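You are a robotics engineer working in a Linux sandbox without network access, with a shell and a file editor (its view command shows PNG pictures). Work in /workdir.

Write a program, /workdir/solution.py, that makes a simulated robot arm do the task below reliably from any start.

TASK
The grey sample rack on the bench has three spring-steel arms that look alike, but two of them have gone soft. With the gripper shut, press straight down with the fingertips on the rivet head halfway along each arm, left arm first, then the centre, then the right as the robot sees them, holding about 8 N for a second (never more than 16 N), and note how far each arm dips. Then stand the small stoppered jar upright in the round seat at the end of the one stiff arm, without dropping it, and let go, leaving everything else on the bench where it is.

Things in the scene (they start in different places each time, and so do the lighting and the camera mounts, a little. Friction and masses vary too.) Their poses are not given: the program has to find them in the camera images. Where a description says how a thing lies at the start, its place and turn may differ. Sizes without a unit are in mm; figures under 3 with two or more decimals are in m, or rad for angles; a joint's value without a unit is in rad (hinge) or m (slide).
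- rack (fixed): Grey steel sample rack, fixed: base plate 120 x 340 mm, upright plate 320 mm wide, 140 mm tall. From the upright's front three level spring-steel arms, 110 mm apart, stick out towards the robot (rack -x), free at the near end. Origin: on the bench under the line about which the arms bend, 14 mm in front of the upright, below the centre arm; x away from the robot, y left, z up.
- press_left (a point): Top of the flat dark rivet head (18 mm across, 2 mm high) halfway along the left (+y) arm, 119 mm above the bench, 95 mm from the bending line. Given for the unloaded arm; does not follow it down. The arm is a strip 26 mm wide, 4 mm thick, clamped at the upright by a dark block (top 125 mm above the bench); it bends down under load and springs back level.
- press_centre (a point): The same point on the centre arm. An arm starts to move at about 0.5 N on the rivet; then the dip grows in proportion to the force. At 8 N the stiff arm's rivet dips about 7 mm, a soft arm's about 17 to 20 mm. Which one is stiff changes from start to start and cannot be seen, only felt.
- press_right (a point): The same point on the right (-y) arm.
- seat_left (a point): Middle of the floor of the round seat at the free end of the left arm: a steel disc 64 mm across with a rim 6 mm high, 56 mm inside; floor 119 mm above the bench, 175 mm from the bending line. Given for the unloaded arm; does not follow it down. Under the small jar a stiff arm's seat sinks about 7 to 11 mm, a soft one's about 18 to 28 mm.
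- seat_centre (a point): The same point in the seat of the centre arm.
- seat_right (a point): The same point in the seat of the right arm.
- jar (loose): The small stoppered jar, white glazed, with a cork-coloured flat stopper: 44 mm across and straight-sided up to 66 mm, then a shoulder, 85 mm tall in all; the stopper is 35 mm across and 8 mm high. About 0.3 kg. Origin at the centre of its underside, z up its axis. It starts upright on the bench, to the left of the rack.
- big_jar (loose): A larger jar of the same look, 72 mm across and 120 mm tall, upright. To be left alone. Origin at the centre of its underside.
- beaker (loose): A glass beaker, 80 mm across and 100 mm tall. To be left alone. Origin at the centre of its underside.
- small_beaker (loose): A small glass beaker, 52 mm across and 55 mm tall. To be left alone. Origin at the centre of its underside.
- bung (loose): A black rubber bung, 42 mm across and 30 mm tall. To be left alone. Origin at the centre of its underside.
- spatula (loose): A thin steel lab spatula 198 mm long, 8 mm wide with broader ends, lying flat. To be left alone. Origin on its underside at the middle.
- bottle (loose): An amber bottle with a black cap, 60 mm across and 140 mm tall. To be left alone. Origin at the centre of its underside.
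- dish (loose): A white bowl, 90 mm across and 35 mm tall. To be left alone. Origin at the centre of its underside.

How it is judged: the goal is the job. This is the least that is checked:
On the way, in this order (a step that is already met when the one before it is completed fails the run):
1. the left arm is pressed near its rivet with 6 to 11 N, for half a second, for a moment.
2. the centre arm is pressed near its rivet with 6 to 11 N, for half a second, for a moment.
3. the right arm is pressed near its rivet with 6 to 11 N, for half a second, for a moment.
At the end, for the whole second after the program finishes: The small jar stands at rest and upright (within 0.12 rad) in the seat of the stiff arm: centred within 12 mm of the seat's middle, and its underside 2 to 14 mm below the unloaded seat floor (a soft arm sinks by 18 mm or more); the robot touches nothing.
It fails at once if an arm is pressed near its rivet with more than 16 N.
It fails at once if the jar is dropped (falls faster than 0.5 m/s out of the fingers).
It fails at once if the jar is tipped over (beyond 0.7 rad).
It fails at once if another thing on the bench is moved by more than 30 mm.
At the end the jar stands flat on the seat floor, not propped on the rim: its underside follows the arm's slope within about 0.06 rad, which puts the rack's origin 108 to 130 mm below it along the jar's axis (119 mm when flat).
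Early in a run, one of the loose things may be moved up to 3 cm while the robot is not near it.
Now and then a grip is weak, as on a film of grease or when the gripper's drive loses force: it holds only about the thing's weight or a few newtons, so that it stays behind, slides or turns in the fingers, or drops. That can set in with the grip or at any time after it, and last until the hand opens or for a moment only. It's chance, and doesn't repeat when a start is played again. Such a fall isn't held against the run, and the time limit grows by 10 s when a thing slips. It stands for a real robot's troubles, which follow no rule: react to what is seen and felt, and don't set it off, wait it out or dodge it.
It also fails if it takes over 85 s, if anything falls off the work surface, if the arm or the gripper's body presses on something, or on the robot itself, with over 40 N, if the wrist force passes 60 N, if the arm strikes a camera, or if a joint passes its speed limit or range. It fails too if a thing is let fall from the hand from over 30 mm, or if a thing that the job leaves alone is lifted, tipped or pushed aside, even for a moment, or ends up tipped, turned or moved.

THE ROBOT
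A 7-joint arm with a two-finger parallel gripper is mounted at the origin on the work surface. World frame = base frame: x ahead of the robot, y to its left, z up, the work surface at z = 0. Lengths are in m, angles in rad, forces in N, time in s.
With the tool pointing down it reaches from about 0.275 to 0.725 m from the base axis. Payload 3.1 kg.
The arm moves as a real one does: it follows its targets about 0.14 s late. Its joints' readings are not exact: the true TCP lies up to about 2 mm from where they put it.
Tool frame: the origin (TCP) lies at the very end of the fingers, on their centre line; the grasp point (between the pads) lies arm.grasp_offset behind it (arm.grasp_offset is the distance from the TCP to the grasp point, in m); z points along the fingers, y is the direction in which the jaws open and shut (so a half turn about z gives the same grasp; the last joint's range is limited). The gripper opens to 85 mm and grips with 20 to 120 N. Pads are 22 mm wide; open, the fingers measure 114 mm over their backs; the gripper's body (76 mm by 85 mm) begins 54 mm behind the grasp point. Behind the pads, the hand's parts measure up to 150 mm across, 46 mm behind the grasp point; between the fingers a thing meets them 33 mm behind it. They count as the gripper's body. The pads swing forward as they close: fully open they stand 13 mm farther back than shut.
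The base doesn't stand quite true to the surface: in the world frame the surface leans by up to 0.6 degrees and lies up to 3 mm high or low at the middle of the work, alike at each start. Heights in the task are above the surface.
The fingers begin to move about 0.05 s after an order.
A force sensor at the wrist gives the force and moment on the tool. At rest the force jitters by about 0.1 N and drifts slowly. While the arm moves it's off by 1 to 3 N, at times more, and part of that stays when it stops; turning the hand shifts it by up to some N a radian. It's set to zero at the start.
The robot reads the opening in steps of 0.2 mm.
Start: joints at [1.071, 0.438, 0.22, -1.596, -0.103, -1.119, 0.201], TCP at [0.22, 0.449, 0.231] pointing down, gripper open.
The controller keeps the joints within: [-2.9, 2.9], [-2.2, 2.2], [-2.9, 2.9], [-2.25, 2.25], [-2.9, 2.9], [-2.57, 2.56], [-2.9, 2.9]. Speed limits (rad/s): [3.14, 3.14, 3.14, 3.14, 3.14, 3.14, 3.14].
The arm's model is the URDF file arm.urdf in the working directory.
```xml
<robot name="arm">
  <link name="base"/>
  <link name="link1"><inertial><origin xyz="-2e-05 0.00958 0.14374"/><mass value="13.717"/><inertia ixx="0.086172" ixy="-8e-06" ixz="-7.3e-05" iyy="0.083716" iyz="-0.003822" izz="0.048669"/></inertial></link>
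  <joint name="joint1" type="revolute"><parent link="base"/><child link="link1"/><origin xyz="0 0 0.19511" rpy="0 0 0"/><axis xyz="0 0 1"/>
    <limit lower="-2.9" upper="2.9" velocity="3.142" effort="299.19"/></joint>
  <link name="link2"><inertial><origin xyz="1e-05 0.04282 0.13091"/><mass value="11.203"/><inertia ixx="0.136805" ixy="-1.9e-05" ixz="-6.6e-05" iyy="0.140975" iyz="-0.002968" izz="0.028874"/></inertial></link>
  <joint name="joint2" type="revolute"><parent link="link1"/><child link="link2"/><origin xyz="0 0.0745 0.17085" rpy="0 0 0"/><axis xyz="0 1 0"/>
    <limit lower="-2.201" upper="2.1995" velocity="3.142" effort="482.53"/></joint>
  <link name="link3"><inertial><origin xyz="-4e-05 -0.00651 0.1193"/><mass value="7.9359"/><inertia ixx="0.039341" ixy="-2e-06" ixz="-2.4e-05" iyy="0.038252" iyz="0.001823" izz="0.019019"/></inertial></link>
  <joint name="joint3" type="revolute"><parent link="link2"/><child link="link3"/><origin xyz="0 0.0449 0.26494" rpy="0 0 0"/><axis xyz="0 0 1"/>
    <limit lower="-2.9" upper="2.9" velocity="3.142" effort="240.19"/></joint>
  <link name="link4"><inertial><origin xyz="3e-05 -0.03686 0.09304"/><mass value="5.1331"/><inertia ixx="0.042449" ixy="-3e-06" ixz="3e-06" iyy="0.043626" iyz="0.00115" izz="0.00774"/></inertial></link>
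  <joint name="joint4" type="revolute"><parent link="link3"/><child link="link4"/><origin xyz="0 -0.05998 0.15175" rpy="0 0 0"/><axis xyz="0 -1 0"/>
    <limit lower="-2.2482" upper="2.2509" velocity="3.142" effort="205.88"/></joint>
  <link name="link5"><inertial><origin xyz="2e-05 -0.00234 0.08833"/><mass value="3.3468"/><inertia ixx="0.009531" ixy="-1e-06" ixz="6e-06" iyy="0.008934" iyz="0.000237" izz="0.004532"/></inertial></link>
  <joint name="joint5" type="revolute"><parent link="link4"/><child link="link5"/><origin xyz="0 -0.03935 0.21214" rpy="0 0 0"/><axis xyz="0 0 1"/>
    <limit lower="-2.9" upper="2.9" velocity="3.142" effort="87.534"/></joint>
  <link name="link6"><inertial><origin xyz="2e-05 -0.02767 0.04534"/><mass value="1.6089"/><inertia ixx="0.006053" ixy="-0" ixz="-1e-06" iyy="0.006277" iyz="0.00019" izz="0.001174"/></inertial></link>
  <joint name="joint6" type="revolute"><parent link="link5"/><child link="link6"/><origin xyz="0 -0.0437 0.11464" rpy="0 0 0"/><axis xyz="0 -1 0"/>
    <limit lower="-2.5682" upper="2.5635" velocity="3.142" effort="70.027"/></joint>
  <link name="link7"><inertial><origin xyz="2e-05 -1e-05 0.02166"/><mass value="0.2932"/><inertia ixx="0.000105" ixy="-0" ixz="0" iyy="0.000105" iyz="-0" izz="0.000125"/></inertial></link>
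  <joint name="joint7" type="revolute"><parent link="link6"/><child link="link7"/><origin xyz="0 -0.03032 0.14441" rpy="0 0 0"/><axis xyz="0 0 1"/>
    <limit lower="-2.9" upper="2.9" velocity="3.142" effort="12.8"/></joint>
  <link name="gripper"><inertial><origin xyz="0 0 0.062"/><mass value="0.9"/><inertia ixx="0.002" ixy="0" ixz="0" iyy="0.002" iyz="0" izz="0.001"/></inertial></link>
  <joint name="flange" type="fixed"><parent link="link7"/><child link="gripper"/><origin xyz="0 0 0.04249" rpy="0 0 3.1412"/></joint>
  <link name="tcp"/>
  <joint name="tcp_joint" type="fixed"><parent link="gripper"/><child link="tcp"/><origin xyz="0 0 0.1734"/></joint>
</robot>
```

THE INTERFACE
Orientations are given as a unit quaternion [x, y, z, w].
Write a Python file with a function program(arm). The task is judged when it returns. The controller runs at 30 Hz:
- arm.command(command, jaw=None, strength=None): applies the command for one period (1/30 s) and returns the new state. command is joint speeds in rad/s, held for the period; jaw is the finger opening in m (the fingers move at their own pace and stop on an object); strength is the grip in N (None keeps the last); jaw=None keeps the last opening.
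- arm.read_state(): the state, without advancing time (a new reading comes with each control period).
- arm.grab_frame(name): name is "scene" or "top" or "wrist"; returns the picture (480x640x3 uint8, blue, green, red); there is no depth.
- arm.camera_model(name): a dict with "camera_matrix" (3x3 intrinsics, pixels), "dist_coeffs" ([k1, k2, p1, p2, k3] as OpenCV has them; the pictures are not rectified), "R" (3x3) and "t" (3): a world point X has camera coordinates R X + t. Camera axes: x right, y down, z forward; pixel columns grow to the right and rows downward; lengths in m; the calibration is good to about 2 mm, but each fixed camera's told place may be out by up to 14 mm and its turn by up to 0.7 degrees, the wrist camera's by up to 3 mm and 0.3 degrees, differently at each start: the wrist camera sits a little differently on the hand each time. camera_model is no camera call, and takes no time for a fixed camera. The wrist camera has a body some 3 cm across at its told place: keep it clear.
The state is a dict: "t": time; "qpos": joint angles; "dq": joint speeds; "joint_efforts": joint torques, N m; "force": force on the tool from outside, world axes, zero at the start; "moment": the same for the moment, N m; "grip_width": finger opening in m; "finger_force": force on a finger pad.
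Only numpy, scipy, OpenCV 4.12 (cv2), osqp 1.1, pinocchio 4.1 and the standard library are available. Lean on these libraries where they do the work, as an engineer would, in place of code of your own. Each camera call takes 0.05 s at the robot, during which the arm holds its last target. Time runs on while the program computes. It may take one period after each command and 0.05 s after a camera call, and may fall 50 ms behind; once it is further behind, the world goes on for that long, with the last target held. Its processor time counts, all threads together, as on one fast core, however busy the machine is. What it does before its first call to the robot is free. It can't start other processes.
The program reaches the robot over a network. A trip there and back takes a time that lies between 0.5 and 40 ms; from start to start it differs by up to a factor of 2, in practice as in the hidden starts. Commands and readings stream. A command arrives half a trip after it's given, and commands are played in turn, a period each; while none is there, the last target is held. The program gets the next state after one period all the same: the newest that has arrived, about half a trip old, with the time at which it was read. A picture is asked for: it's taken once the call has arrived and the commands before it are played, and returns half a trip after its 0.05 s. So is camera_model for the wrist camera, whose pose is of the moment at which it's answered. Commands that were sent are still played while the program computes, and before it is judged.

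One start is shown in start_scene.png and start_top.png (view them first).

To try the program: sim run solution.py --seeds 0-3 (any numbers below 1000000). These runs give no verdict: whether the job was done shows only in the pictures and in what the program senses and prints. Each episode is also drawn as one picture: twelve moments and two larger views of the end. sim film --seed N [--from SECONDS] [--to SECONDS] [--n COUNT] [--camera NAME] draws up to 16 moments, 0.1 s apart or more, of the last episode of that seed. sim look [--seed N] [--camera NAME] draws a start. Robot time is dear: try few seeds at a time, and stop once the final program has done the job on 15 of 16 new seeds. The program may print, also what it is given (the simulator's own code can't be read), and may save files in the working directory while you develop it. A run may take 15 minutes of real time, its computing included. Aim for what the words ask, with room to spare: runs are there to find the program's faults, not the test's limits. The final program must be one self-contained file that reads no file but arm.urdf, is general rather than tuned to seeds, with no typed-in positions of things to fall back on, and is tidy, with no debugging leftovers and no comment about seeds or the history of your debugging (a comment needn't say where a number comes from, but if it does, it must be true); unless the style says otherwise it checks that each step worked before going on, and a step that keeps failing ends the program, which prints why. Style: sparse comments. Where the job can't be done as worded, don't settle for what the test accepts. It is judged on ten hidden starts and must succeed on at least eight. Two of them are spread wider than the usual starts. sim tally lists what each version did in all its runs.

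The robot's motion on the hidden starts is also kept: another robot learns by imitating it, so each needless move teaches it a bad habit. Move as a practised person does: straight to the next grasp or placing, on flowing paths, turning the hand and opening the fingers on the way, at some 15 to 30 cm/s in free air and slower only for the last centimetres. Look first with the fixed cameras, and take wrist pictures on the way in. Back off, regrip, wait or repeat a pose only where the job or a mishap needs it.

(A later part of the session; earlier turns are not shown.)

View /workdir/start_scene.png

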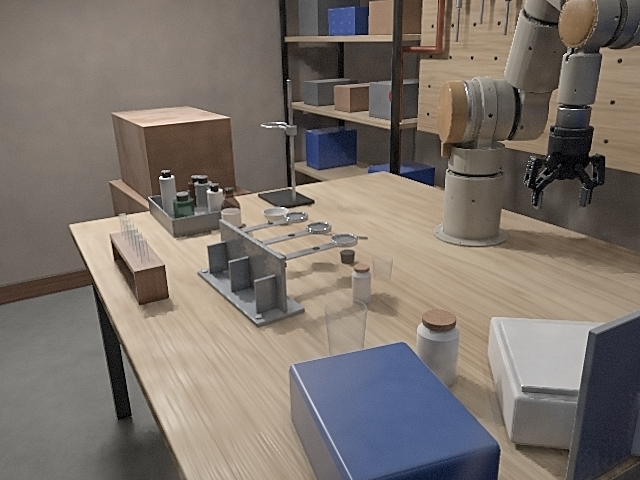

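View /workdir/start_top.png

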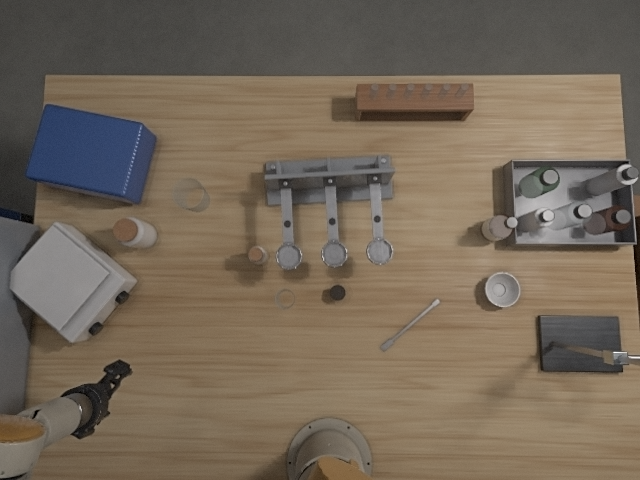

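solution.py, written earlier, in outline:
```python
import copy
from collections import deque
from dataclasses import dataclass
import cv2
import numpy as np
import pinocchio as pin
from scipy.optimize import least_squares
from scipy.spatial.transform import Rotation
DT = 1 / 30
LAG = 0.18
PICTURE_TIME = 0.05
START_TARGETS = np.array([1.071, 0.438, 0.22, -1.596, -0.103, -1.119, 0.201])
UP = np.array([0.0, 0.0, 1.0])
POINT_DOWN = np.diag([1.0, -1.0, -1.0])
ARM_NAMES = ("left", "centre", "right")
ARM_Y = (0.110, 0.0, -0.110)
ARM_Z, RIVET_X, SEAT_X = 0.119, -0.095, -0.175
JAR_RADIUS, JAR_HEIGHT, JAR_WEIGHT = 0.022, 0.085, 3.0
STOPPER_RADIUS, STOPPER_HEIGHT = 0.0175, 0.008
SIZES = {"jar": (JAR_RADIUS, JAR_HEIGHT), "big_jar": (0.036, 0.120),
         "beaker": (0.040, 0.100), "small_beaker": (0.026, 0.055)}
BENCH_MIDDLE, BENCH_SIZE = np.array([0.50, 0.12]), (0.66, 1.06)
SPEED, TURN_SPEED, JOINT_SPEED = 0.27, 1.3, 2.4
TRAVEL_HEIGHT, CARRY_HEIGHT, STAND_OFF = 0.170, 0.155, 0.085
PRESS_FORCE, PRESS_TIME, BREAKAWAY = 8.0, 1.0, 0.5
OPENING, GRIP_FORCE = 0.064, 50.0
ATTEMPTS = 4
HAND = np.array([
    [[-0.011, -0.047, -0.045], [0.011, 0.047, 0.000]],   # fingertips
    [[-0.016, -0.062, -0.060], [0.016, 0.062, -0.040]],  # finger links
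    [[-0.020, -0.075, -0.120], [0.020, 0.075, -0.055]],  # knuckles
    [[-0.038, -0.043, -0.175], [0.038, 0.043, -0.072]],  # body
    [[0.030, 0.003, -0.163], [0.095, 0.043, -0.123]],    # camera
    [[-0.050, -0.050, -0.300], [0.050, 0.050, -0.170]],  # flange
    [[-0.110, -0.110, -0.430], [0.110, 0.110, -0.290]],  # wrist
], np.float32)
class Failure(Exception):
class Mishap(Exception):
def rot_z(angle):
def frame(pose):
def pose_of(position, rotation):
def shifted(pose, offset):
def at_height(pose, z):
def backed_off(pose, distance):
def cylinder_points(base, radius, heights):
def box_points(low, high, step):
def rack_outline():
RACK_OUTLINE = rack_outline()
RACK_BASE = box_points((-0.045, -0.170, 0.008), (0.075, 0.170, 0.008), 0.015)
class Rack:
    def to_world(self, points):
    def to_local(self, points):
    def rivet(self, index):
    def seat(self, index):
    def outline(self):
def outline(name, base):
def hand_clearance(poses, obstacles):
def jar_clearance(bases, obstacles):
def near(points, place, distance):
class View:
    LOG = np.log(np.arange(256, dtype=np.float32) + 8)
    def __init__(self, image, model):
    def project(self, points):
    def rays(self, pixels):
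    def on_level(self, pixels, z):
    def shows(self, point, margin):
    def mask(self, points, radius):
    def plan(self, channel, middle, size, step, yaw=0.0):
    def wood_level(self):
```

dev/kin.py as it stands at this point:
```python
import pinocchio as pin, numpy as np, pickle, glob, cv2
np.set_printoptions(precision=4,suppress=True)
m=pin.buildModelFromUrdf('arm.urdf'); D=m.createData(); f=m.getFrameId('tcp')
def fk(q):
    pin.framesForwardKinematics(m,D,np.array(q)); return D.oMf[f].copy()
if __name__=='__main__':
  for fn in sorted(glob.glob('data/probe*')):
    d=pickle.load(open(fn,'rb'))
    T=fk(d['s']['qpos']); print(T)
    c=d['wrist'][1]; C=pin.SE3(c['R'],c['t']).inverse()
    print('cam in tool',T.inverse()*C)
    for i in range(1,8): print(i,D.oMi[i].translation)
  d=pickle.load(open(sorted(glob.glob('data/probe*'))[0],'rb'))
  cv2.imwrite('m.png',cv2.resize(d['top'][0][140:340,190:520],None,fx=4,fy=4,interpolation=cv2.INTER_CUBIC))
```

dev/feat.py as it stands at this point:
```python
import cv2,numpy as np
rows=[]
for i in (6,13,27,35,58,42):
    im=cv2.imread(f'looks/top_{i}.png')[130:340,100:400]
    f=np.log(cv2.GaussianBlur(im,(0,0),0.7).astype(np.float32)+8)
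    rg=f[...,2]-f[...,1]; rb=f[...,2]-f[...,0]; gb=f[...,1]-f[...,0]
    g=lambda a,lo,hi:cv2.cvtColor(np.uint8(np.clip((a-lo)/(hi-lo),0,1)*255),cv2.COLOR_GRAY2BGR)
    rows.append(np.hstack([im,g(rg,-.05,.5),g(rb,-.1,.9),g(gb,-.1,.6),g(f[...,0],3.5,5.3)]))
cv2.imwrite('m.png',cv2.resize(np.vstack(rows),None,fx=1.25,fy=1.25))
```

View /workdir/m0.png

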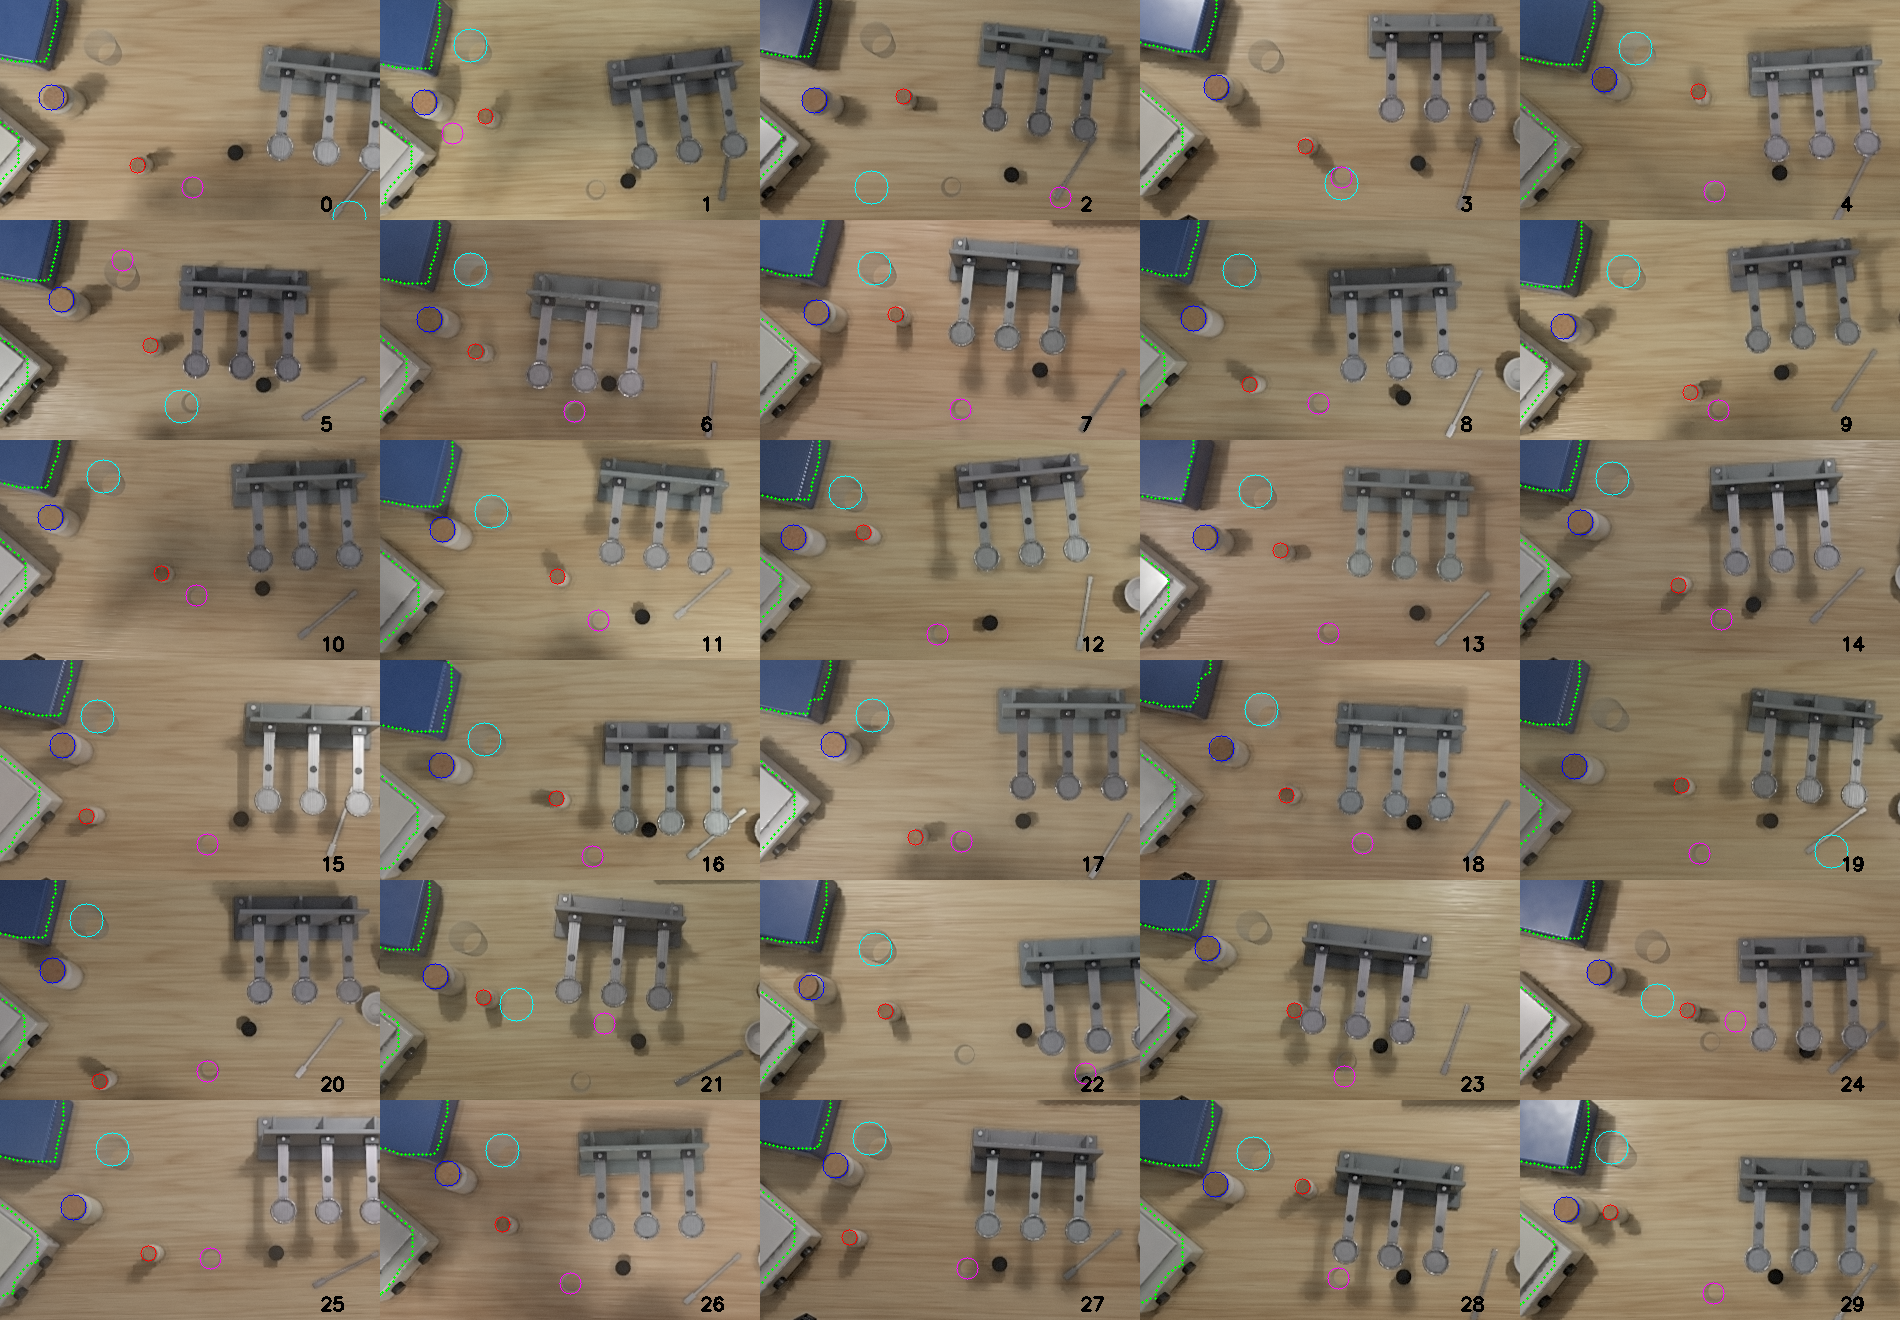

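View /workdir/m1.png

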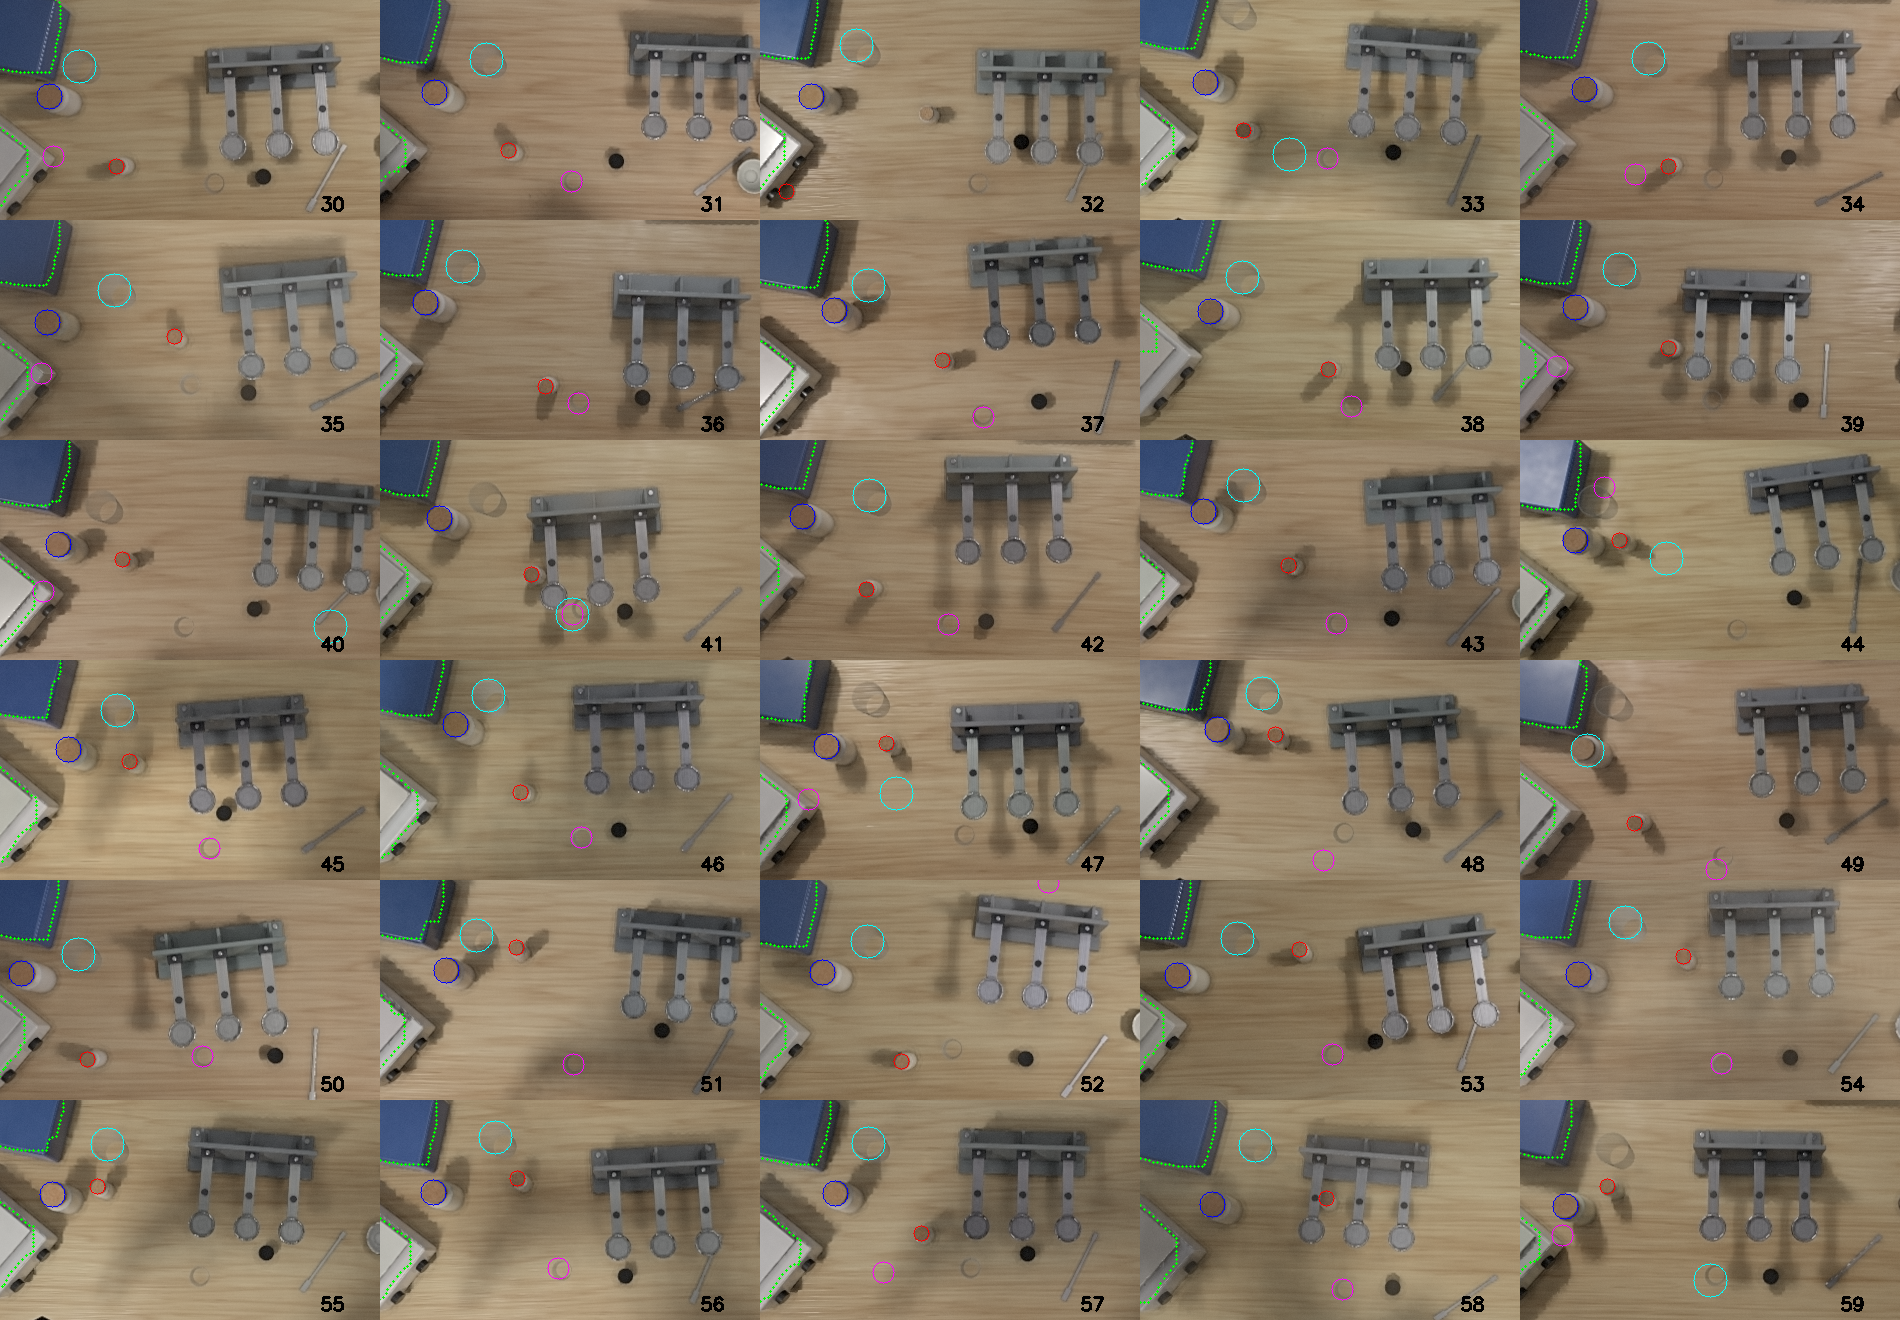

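```bash
cd /workdir; (for s in $(seq 60 119); do p=$(sim look --seed $s --camera top | awk '{print $2}'); mv $p looks/top_$s.png; done); cat > dev/t_circ.py <<'E'
import sys; sys.path.insert(0,'.')
from solution import *
import pickle,glob,time,re
model=pickle.load(open(sorted(glob.glob('data/probe*'))[0],'rb'))['top'][1]
def circle_score(view, free, radius, middle, size, step):
    level,to_world=view.plan(view.col,middle,size,step)
    level=cv2.GaussianBlur(level,(0,0),0.6)
    gx,gy=cv2.Scharr(level,-1,0,1)/32,cv2.Scharr(level,-1,1,0)/32
    a,b,m=[cv2.transform(x,np.ones((1,level.shape[2]),np.float32)) for x in (gx*gx-gy*gy,2*gx*gy,gx*gx+gy*gy)]
    w=view.plan(free,middle,size,step)[0]/(m+EPS**2)
    X,Y=grid(radius+2*step,radius+2*step,step); k=np.exp(-((np.hypot(X,Y)-radius)/step)**2); k/=k.sum(); ang=2*np.arctan2(Y,X)
    return cv2.filter2D(a*w,-1,np.float32(k*np.cos(ang)))+cv2.filter2D(b*w,-1,np.float32(k*np.sin(ang))),to_world
EPS=0.02
ims=[];R=[]
for i in range(120):
    im=cv2.imread(f'looks/top_{i}.png'); view=View(im,model); rack=find_rack(view); t=time.process_time()
    view.col=cv2.merge([view.light,cv2.LUT(np.ascontiguousarray(im[...,0]),View.LOG),3*view.red])
    step=0.003; redness=view.red-view.wood_level(); mid=np.array([0.5,rack.origin[1]+0.33,0]); size=(0.66,0.72)
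    free=np.float32(1-view.mask(rack.outline(),5)); out={}; cork=np.clip(redness,0,0.12); s=''
    for name,radius in (("big_jar",0.029),("jar",STOPPER_RADIUS),("beaker",0.039),("small_beaker",0.025)):
        h=SIZES[name][1]
        sc,tw=circle_score(view,free,radius,mid+h*UP,size,step)
        if 'jar' in name:
            l=view.plan(cork,mid+h*UP,size,step)[0]
            sc=np.maximum(sc,0)*np.sqrt(np.clip(ring_mean(l,-step,radius,step)-ring_mean(l,radius+.005,radius+.015,step),0,1)/0.1)
        else:
            sc=sc+0.5*circle_score(view,free,radius*0.8,mid,size,step)[0]
        v,c=peak(sc); out[name]=tw(c)-h*UP; cv2.circle(sc,(int(c[1]),int(c[0])),10,0,-1); v2=peak(sc)[0]; s+=' | %.2f %.2f'%(v,v2); R.append((v,v2))
        cov=view.mask(outline(name,out[name]),3)|view.mask(tw(c),12); free*=1-cov; cork*=1-cov
        if name=='jar': free*=1-cv2.dilate(np.uint8(view.light<np.median(view.light)-0.7),np.ones((7,7),np.uint8))
    if any(a<1.4*b for a,b in R[-4:]): print(i,s,'%.0f'%((time.process_time()-t)*1e3))
    for k,c,rr in (('jar',(0,0,255),8),('big_jar',(255,0,0),13),('beaker',(255,255,0),17),('small_beaker',(255,0,255),11)):
        cv2.circle(im,tuple(view.project(out[k]+UP*SIZES[k][1])[0].round().astype(int).tolist()),rr+3,c,1)
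    cv2.putText(im,str(i),(290,340),0,.6,(0,0,0),2); ims.append(im[130:350,90:330])
R=np.array(R).reshape(-1,4,2); print(R[...,0].min(0),np.median(R[...,0],0),R[...,1].max(0))
for k in range(3): cv2.imwrite(f'm{k}.png',np.vstack([np.hstack(ims[40*k+8*r:40*k+8*r+8]) for r in range(5)]))
E
python dev/t_circ.py
```

View /workdir/m0.png

```text
3  | 0.77 0.20 | 0.54 0.19 | 1.06 0.45 | 0.67 0.58 67
5  | 0.57 0.21 | 0.52 0.21 | 0.84 0.54 | 0.79 0.66 68
7  | 0.43 0.16 | 0.44 0.20 | 0.99 0.69 | 0.87 0.75 70
8  | 0.70 0.23 | 0.56 0.19 | 0.85 0.57 | 0.70 0.67 69
9  | 0.81 0.14 | 0.59 0.25 | 0.86 0.49 | 0.67 0.60 68
12  | 0.91 0.29 | 0.79 0.19 | 0.77 0.52 | 0.54 0.51 66
13  | 0.60 0.12 | 0.44 0.14 | 0.96 0.50 | 0.60 0.58 68
14  | 0.81 0.30 | 0.63 0.17 | 0.70 0.63 | 0.75 0.68 70
15  | 0.73 0.19 | 0.52 0.16 | 0.78 0.66 | 0.70 0.70 69
16  | 0.78 0.30 | 0.68 0.24 | 0.80 0.73 | 0.74 0.68 68
17  | 0.77 0.17 | 0.67 0.17 | 0.68 0.40 | 0.59 0.57 69
19  | 0.70 0.18 | 0.48 0.15 | 0.77 0.58 | 0.76 0.67 70
20  | 0.87 0.21 | 0.63 0.18 | 0.78 0.55 | 0.90 0.68 70
21  | 0.80 0.30 | 0.80 0.19 | 0.78 0.54 | 0.76 0.61 69
22  | 0.29 0.20 | 0.15 0.13 | 0.92 0.44 | 0.98 0.45 68
23  | 0.72 0.20 | 0.43 0.19 | 0.86 0.75 | 0.80 0.65 68
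25  | 0.75 0.22 | 0.49 0.16 | 0.75 0.45 | 0.75 0.75 67
27  | 0.63 0.15 | 0.49 0.17 | 0.83 0.50 | 0.66 0.66 66
28  | 0.61 0.24 | 0.48 0.23 | 0.79 0.60 | 0.76 0.70 68
30  | 0.73 0.20 | 0.68 0.21 | 0.73 0.54 | 0.85 0.65 67
32  | 0.60 0.16 | 0.32 0.28 | 0.82 0.46 | 0.77 0.65 66
33  | 0.81 0.23 | 0.87 0.25 | 0.55 0.46 | 0.74 0.66 69
35  | 0.76 0.13 | 0.59 0.17 | 0.95 0.37 | 0.66 0.57 66
36  | 0.61 0.14 | 0.46 0.16 | 0.68 0.48 | 0.70 0.62 68
37  | 0.53 0.19 | 0.60 0.24 | 0.66 0.47 | 0.99 0.58 66
38  | 0.84 0.21 | 0.71 0.16 | 0.78 0.59 | 0.67 0.56 67
41  | 0.75 0.18 | 0.73 0.18 | 0.87 0.53 | 0.78 0.69 67
42  | 0.77 0.22 | 0.74 0.21 | 0.79 0.55 | 0.71 0.65 67
43  | 0.55 0.20 | 0.28 0.17 | 0.76 0.50 | 0.73 0.53 65
44  | 0.80 0.21 | 0.61 0.16 | 0.47 0.39 | 0.84 0.59 62
47  | 0.74 0.25 | 0.73 0.23 | 0.75 0.52 | 0.87 0.69 67
49  | 0.30 0.20 | 0.45 0.35 | 0.85 0.57 | 0.67 0.54 68
51  | 0.88 0.18 | 0.75 0.19 | 0.66 0.49 | 0.84 0.44 69
52  | 0.79 0.19 | 0.57 0.16 | 0.79 0.56 | 0.71 0.63 68
59  | 0.72 0.24 | 0.63 0.21 | 0.82 0.59 | 0.96 0.78 66
60  | 0.17 0.16 | 0.57 0.14 | 0.82 0.45 | 1.10 0.55 65
61  | 0.76 0.17 | 0.63 0.21 | 0.97 0.67 | 0.75 0.64 66
63  | 0.59 0.13 | 0.23 0.12 | 0.77 0.41 | 0.58 0.55 68
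65  | 0.78 0.17 | 0.65 0.54 | 0.77 0.53 | 0.64 0.60 65
67  | 0.62 0.20 | 0.70 0.13 | 0.78 0.45 | 0.68 0.52 70
68  | 0.69 0.20 | 0.59 0.16 | 0.75 0.48 | 0.59 0.55 69
69  | 0.68 0.17 | 0.49 0.27 | 0.91 0.38 | 0.57 0.53 70
70  | 0.80 0.24 | 0.65 0.17 | 0.73 0.53 | 1.11 0.50 69
71  | 0.62 0.12 | 0.58 0.18 | 0.93 0.51 | 1.12 1.07 72
73  | 0.82 0.28 | 0.66 0.41 | 0.90 0.59 | 0.62 0.61 70
74  | 0.79 0.21 | 0.60 0.19 | 0.94 0.65 | 0.80 0.68 69
75  | 0.67 0.19 | 0.53 0.30 | 0.87 0.57 | 0.90 0.78 70
78  | 0.84 0.21 | 0.75 0.19 | 0.85 0.57 | 0.71 0.71 70
79  | 0.55 0.23 | 0.69 0.16 | 0.73 0.54 | 0.96 0.67 71
80  | 0.41 0.24 | 0.69 0.19 | 0.91 0.65 | 0.71 0.69 74
81  | 0.72 0.19 | 0.51 0.12 | 0.61 0.42 | 0.65 0.58 73
82  | 0.81 0.31 | 0.54 0.17 | 0.87 0.75 | 0.89 0.66 71
83  | 0.80 0.25 | 0.59 0.21 | 0.79 0.53 | 0.70 0.58 71
84  | 0.74 0.08 | 0.12 0.10 | 0.76 0.48 | 0.64 0.60 70
85  | 0.79 0.15 | 0.52 0.16 | 0.87 0.52 | 0.64 0.54 72
87  | 0.77 0.22 | 0.69 0.22 | 0.72 0.35 | 0.69 0.56 73
88  | 0.83 0.28 | 0.77 0.13 | 0.91 0.62 | 0.73 0.71 69
91  | 0.80 0.23 | 0.64 0.25 | 0.81 0.42 | 0.64 0.51 65
92  | 0.76 0.17 | 0.16 0.15 | 0.63 0.37 | 0.62 0.57 68
94  | 0.72 0.18 | 0.50 0.14 | 0.68 0.30 | 0.79 0.63 70
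97  | 0.61 0.13 | 0.44 0.16 | 0.72 0.39 | 0.71 0.52 71
98  | 0.78 0.10 | 0.22 0.16 | 0.76 0.38 | 0.70 0.61 69
100  | 0.67 0.17 | 0.67 0.23 | 0.65 0.47 | 0.80 0.43 71
101  | 0.72 0.18 | 0.52 0.37 | 0.78 0.53 | 0.56 0.51 70
102  | 0.55 0.18 | 0.46 0.19 | 0.87 0.42 | 0.94 0.68 70
104  | 0.76 0.20 | 0.64 0.16 | 0.80 0.49 | 0.87 0.70 70
108  | 0.47 0.23 | 0.33 0.22 | 0.92 0.71 | 0.90 0.70 70
111  | 0.73 0.21 | 0.60 0.18 | 0.72 0.69 | 0.80 0.62 70
112  | 0.69 0.22 | 0.73 0.19 | 0.73 0.56 | 0.74 0.71 69
114  | 0.56 0.13 | 0.48 0.14 | 0.78 0.47 | 0.74 0.65 70
115  | 0.80 0.16 | 0.77 0.20 | 0.81 0.59 | 0.83 0.73 70
117  | 0.56 0.29 | 0.46 0.43 | 0.82 0.61 | 0.96 0.68 69
[0.1698609  0.12038662 0.46649757 0.53639227] [0.72675401 0.5931865  0.80614626 0.79351997] [0.30928126 0.54247981 0.74866009 1.06868553]
```

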